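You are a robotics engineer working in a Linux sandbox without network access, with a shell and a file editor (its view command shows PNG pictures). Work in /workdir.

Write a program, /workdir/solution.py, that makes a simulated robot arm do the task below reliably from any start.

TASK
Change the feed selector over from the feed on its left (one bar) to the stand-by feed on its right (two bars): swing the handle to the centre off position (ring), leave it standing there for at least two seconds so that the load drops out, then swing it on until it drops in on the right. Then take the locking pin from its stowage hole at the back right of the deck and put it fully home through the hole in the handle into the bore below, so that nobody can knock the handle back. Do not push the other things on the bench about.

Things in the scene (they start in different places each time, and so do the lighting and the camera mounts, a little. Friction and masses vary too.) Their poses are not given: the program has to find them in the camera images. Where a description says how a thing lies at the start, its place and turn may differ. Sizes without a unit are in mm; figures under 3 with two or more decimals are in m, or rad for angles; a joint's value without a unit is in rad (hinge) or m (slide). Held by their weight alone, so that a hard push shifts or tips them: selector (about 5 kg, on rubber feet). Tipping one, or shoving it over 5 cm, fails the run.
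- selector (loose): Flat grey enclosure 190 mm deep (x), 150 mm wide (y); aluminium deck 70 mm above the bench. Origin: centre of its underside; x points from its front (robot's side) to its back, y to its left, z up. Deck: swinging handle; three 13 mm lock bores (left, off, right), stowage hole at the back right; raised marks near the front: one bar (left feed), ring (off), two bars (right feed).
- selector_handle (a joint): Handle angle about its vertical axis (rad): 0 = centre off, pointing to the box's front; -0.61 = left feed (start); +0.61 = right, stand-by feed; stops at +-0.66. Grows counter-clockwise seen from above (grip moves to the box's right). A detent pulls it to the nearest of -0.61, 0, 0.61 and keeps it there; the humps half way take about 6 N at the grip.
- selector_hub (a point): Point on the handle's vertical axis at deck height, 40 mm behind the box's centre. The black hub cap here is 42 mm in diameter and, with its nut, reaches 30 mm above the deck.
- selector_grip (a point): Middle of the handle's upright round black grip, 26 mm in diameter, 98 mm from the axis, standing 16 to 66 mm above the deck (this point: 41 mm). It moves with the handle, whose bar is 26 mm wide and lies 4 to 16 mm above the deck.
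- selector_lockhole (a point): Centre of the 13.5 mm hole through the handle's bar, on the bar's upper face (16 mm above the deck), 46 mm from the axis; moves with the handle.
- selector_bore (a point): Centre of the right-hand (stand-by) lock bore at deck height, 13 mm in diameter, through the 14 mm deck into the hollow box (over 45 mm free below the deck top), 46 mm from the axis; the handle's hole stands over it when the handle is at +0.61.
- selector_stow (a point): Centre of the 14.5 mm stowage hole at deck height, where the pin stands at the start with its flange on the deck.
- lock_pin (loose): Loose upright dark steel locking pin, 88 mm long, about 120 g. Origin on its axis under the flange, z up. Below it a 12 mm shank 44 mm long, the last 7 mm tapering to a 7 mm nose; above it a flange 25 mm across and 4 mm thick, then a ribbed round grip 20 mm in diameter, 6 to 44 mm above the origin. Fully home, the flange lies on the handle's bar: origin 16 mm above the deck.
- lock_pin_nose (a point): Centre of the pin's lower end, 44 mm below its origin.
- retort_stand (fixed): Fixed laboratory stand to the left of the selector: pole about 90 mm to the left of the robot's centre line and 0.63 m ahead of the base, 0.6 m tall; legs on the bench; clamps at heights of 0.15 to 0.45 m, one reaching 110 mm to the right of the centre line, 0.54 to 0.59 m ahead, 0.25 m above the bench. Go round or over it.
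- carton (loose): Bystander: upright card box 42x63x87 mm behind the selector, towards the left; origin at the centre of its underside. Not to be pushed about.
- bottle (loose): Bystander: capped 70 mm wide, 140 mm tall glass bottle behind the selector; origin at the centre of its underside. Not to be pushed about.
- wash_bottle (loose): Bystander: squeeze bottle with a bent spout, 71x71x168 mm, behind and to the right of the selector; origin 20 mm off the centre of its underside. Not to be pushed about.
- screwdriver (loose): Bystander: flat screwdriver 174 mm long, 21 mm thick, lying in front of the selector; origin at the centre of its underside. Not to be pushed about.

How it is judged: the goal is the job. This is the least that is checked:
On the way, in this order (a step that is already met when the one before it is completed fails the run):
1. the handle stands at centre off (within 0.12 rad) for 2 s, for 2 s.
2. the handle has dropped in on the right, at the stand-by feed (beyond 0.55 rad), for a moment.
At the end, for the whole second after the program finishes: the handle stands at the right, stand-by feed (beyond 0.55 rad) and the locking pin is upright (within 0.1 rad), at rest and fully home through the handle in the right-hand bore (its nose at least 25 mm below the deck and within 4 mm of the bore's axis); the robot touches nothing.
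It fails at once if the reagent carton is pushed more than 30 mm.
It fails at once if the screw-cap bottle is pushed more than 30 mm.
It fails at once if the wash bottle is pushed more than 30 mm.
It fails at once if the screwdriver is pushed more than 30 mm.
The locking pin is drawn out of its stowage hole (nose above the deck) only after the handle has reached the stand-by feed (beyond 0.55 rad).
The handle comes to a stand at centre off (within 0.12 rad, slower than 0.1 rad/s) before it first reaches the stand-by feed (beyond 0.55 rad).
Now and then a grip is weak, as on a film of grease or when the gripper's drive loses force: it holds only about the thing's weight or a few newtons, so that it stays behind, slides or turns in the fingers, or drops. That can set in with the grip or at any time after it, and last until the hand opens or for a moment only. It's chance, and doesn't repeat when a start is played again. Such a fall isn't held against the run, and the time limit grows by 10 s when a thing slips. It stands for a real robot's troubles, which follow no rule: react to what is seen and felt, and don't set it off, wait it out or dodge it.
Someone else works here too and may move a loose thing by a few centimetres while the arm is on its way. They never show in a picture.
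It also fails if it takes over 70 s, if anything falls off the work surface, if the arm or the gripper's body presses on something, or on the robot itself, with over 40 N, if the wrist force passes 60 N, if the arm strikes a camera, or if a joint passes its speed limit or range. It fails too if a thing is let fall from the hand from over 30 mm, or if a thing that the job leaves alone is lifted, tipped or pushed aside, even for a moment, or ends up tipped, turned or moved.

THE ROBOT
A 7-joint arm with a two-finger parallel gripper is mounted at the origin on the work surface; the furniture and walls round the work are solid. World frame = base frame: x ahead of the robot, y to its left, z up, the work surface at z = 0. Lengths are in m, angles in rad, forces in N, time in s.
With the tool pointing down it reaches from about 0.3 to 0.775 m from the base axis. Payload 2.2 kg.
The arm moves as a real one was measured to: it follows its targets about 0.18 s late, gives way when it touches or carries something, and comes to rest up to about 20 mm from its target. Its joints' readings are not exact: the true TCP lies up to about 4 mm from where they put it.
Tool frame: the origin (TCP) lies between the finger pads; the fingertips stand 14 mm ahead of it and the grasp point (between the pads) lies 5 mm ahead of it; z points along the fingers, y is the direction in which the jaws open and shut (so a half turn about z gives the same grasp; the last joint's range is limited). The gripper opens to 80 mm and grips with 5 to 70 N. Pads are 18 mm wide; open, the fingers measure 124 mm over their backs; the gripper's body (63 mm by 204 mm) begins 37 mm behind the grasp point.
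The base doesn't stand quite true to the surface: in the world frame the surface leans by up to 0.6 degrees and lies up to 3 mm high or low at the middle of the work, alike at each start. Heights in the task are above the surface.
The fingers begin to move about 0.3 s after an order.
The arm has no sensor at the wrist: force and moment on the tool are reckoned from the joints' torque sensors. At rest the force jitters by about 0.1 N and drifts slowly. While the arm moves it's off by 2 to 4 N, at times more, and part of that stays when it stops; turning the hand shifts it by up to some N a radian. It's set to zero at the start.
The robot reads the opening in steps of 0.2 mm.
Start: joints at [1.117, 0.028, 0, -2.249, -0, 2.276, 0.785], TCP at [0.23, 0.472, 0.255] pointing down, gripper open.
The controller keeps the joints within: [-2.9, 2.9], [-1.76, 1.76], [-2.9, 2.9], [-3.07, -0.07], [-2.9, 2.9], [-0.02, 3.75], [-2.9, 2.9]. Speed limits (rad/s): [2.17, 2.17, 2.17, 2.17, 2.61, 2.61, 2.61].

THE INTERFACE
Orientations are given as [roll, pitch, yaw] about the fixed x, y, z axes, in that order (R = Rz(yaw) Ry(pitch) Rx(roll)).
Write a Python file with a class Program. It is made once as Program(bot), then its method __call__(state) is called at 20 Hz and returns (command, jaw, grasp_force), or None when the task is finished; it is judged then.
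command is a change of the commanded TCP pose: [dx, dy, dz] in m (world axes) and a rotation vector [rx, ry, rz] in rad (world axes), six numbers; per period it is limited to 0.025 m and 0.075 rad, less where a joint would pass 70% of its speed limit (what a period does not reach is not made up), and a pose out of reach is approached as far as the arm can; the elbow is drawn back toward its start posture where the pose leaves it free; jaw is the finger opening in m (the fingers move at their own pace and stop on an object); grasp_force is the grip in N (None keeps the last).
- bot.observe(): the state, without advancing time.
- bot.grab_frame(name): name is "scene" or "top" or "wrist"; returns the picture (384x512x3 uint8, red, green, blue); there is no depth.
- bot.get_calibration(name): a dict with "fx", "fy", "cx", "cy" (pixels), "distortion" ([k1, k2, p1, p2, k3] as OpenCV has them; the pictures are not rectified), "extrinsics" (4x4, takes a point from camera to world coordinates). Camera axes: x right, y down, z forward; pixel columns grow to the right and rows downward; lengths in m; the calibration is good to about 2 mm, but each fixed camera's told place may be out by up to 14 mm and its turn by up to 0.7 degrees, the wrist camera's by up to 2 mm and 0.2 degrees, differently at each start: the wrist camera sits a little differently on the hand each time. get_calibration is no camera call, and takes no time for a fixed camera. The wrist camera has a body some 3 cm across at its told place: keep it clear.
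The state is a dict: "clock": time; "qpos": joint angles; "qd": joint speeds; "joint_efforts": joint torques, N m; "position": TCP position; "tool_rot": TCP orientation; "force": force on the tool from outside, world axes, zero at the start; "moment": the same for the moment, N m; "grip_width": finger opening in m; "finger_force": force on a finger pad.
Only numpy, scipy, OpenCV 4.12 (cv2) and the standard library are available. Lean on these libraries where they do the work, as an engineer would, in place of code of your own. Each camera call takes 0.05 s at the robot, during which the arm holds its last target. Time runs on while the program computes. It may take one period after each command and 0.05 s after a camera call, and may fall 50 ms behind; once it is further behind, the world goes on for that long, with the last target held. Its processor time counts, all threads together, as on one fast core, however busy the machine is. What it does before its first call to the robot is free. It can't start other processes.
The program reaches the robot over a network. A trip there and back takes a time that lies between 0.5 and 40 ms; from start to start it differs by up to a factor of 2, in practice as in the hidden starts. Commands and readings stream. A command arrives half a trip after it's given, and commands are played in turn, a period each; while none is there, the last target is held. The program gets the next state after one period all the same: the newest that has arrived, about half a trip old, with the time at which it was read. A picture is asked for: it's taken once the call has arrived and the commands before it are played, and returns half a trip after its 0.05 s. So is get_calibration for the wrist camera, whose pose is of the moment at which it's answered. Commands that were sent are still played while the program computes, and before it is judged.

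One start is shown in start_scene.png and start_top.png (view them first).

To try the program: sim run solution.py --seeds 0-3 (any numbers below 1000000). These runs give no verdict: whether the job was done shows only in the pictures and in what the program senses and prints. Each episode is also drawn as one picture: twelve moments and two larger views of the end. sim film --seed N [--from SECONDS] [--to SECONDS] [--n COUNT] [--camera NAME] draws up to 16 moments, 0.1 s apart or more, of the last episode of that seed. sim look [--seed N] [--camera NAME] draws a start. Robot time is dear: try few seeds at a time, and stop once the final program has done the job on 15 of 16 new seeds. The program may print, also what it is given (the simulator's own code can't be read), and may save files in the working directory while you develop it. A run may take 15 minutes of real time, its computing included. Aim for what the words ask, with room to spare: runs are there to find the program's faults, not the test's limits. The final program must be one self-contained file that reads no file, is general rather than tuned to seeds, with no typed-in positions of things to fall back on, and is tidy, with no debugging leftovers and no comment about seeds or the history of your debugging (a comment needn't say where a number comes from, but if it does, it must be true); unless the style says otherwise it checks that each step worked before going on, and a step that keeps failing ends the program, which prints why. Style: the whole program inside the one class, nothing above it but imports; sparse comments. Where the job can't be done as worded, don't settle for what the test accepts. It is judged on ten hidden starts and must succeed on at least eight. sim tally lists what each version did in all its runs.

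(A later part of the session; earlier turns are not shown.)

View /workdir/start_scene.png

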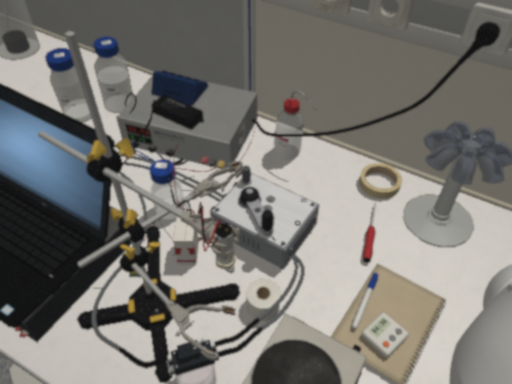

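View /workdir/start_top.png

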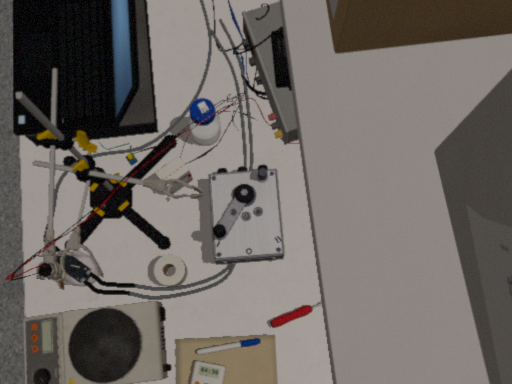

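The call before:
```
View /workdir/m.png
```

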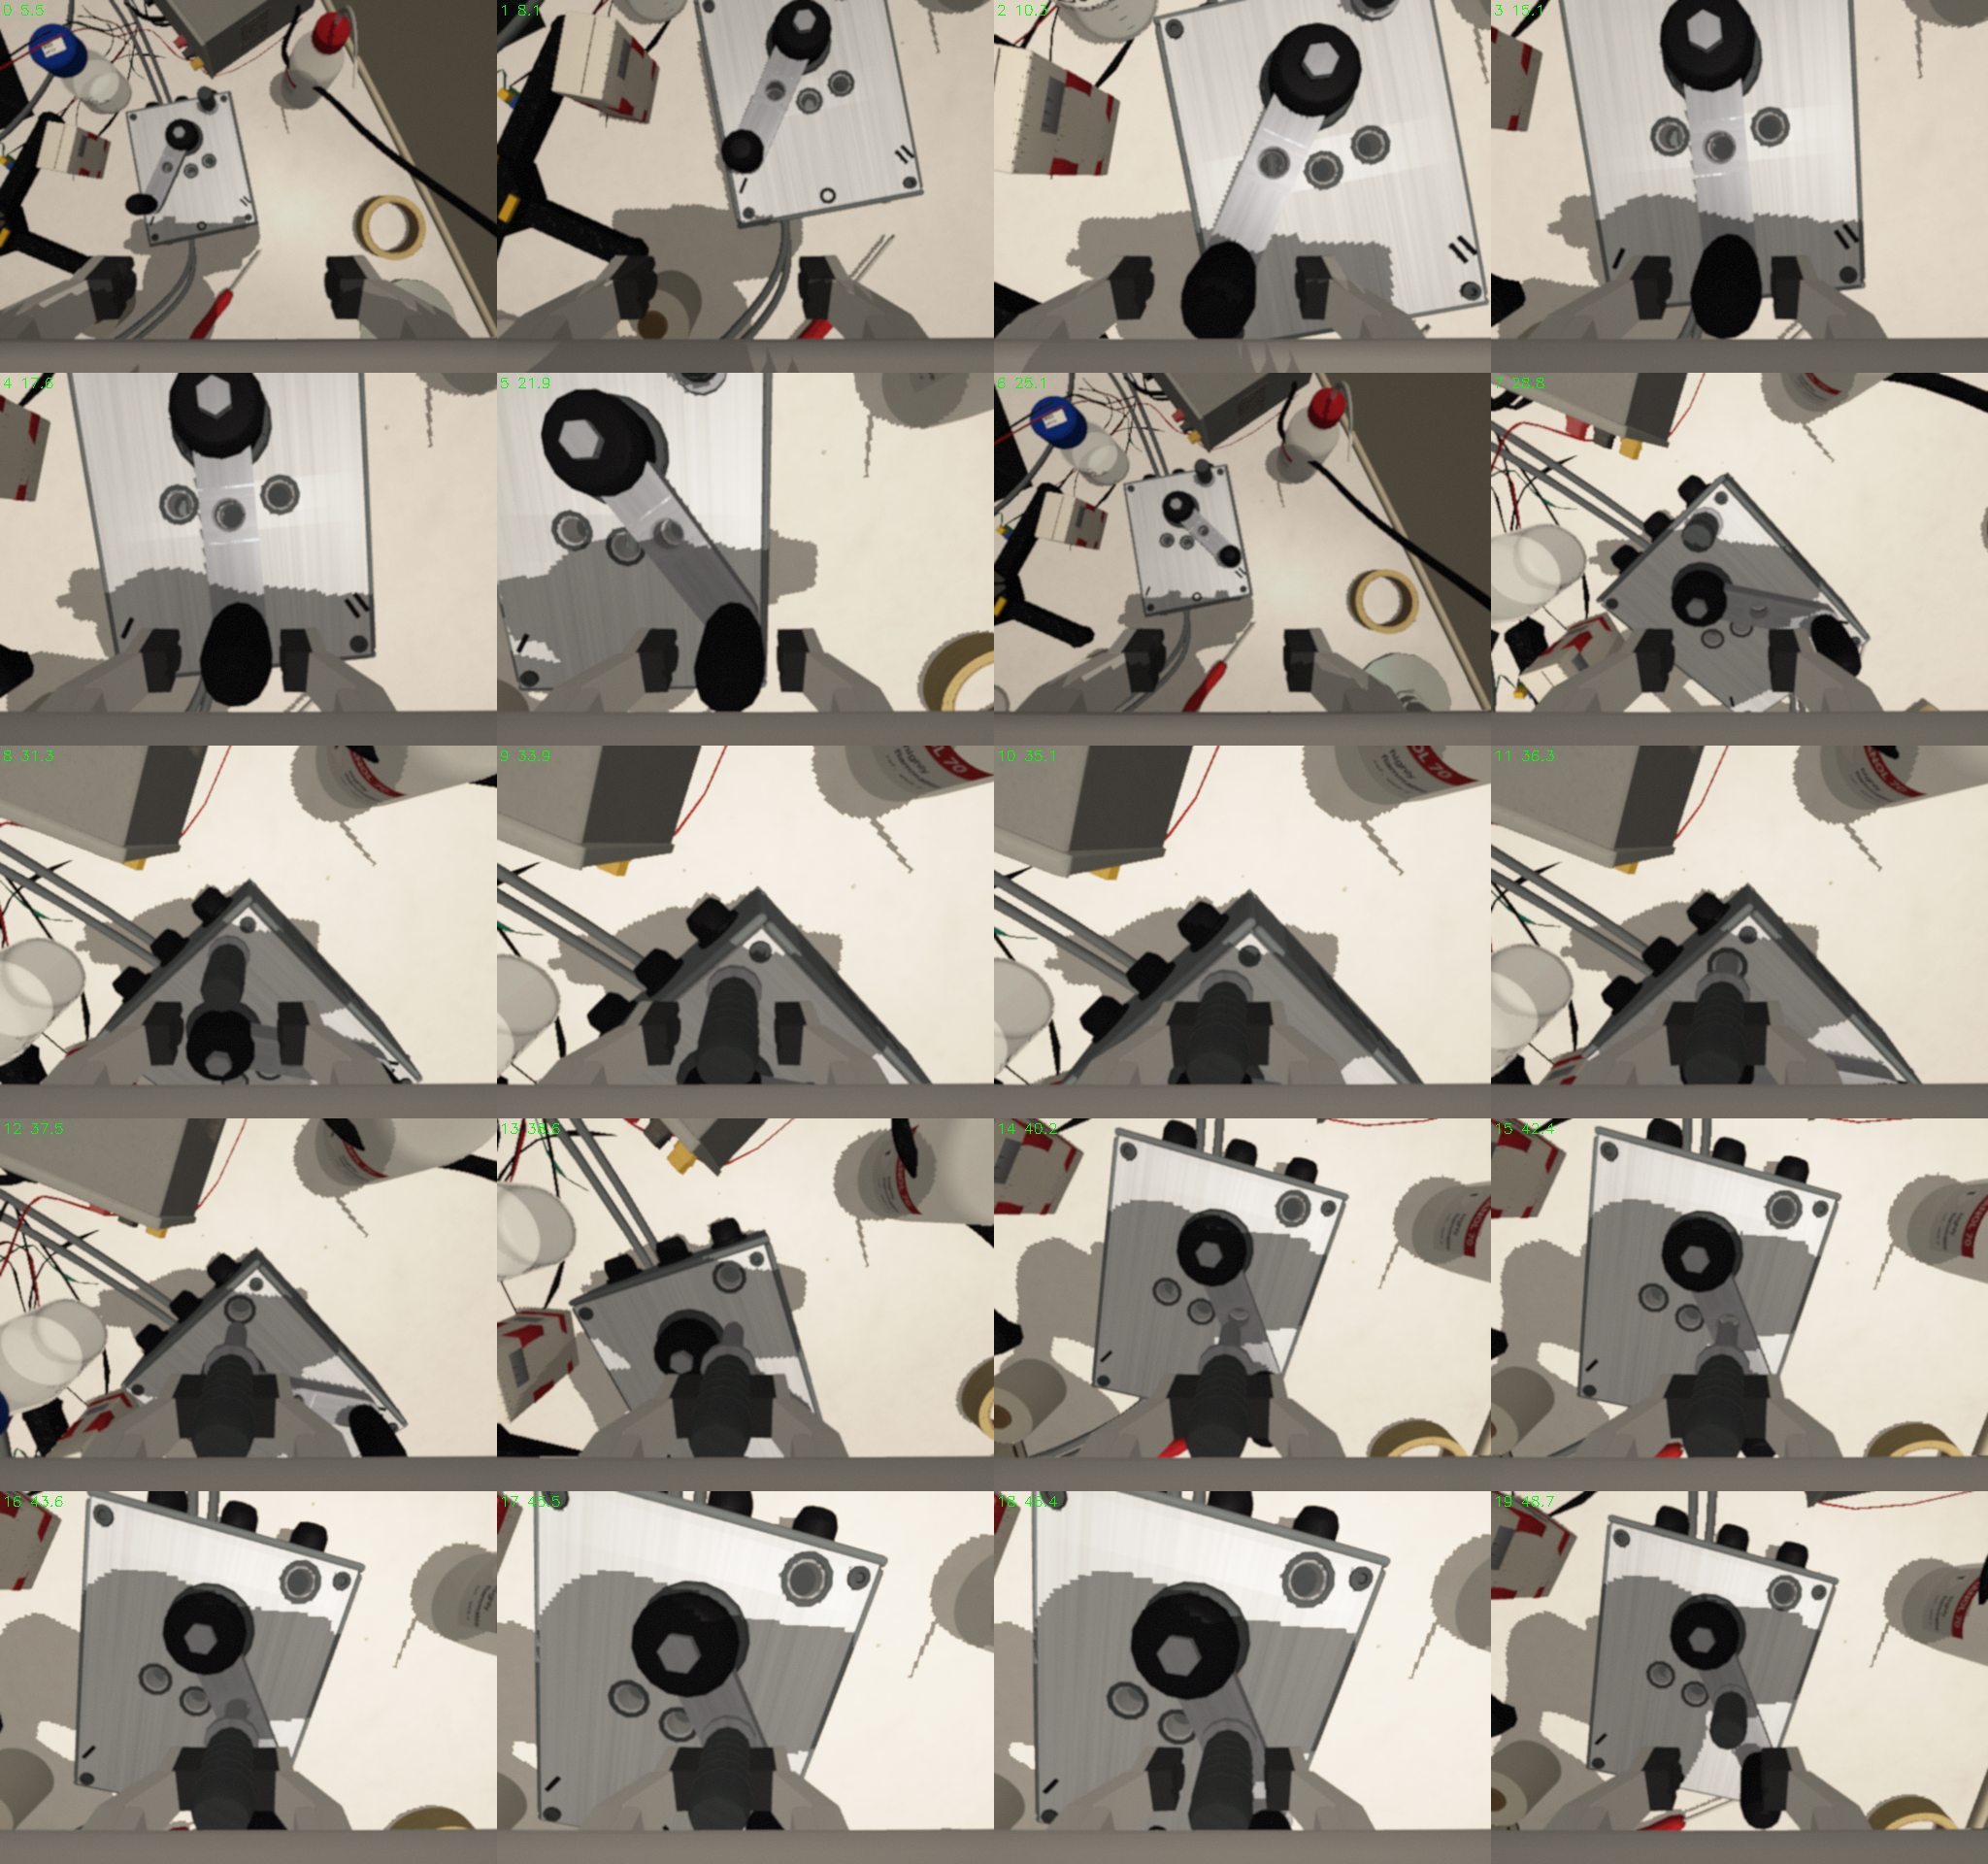

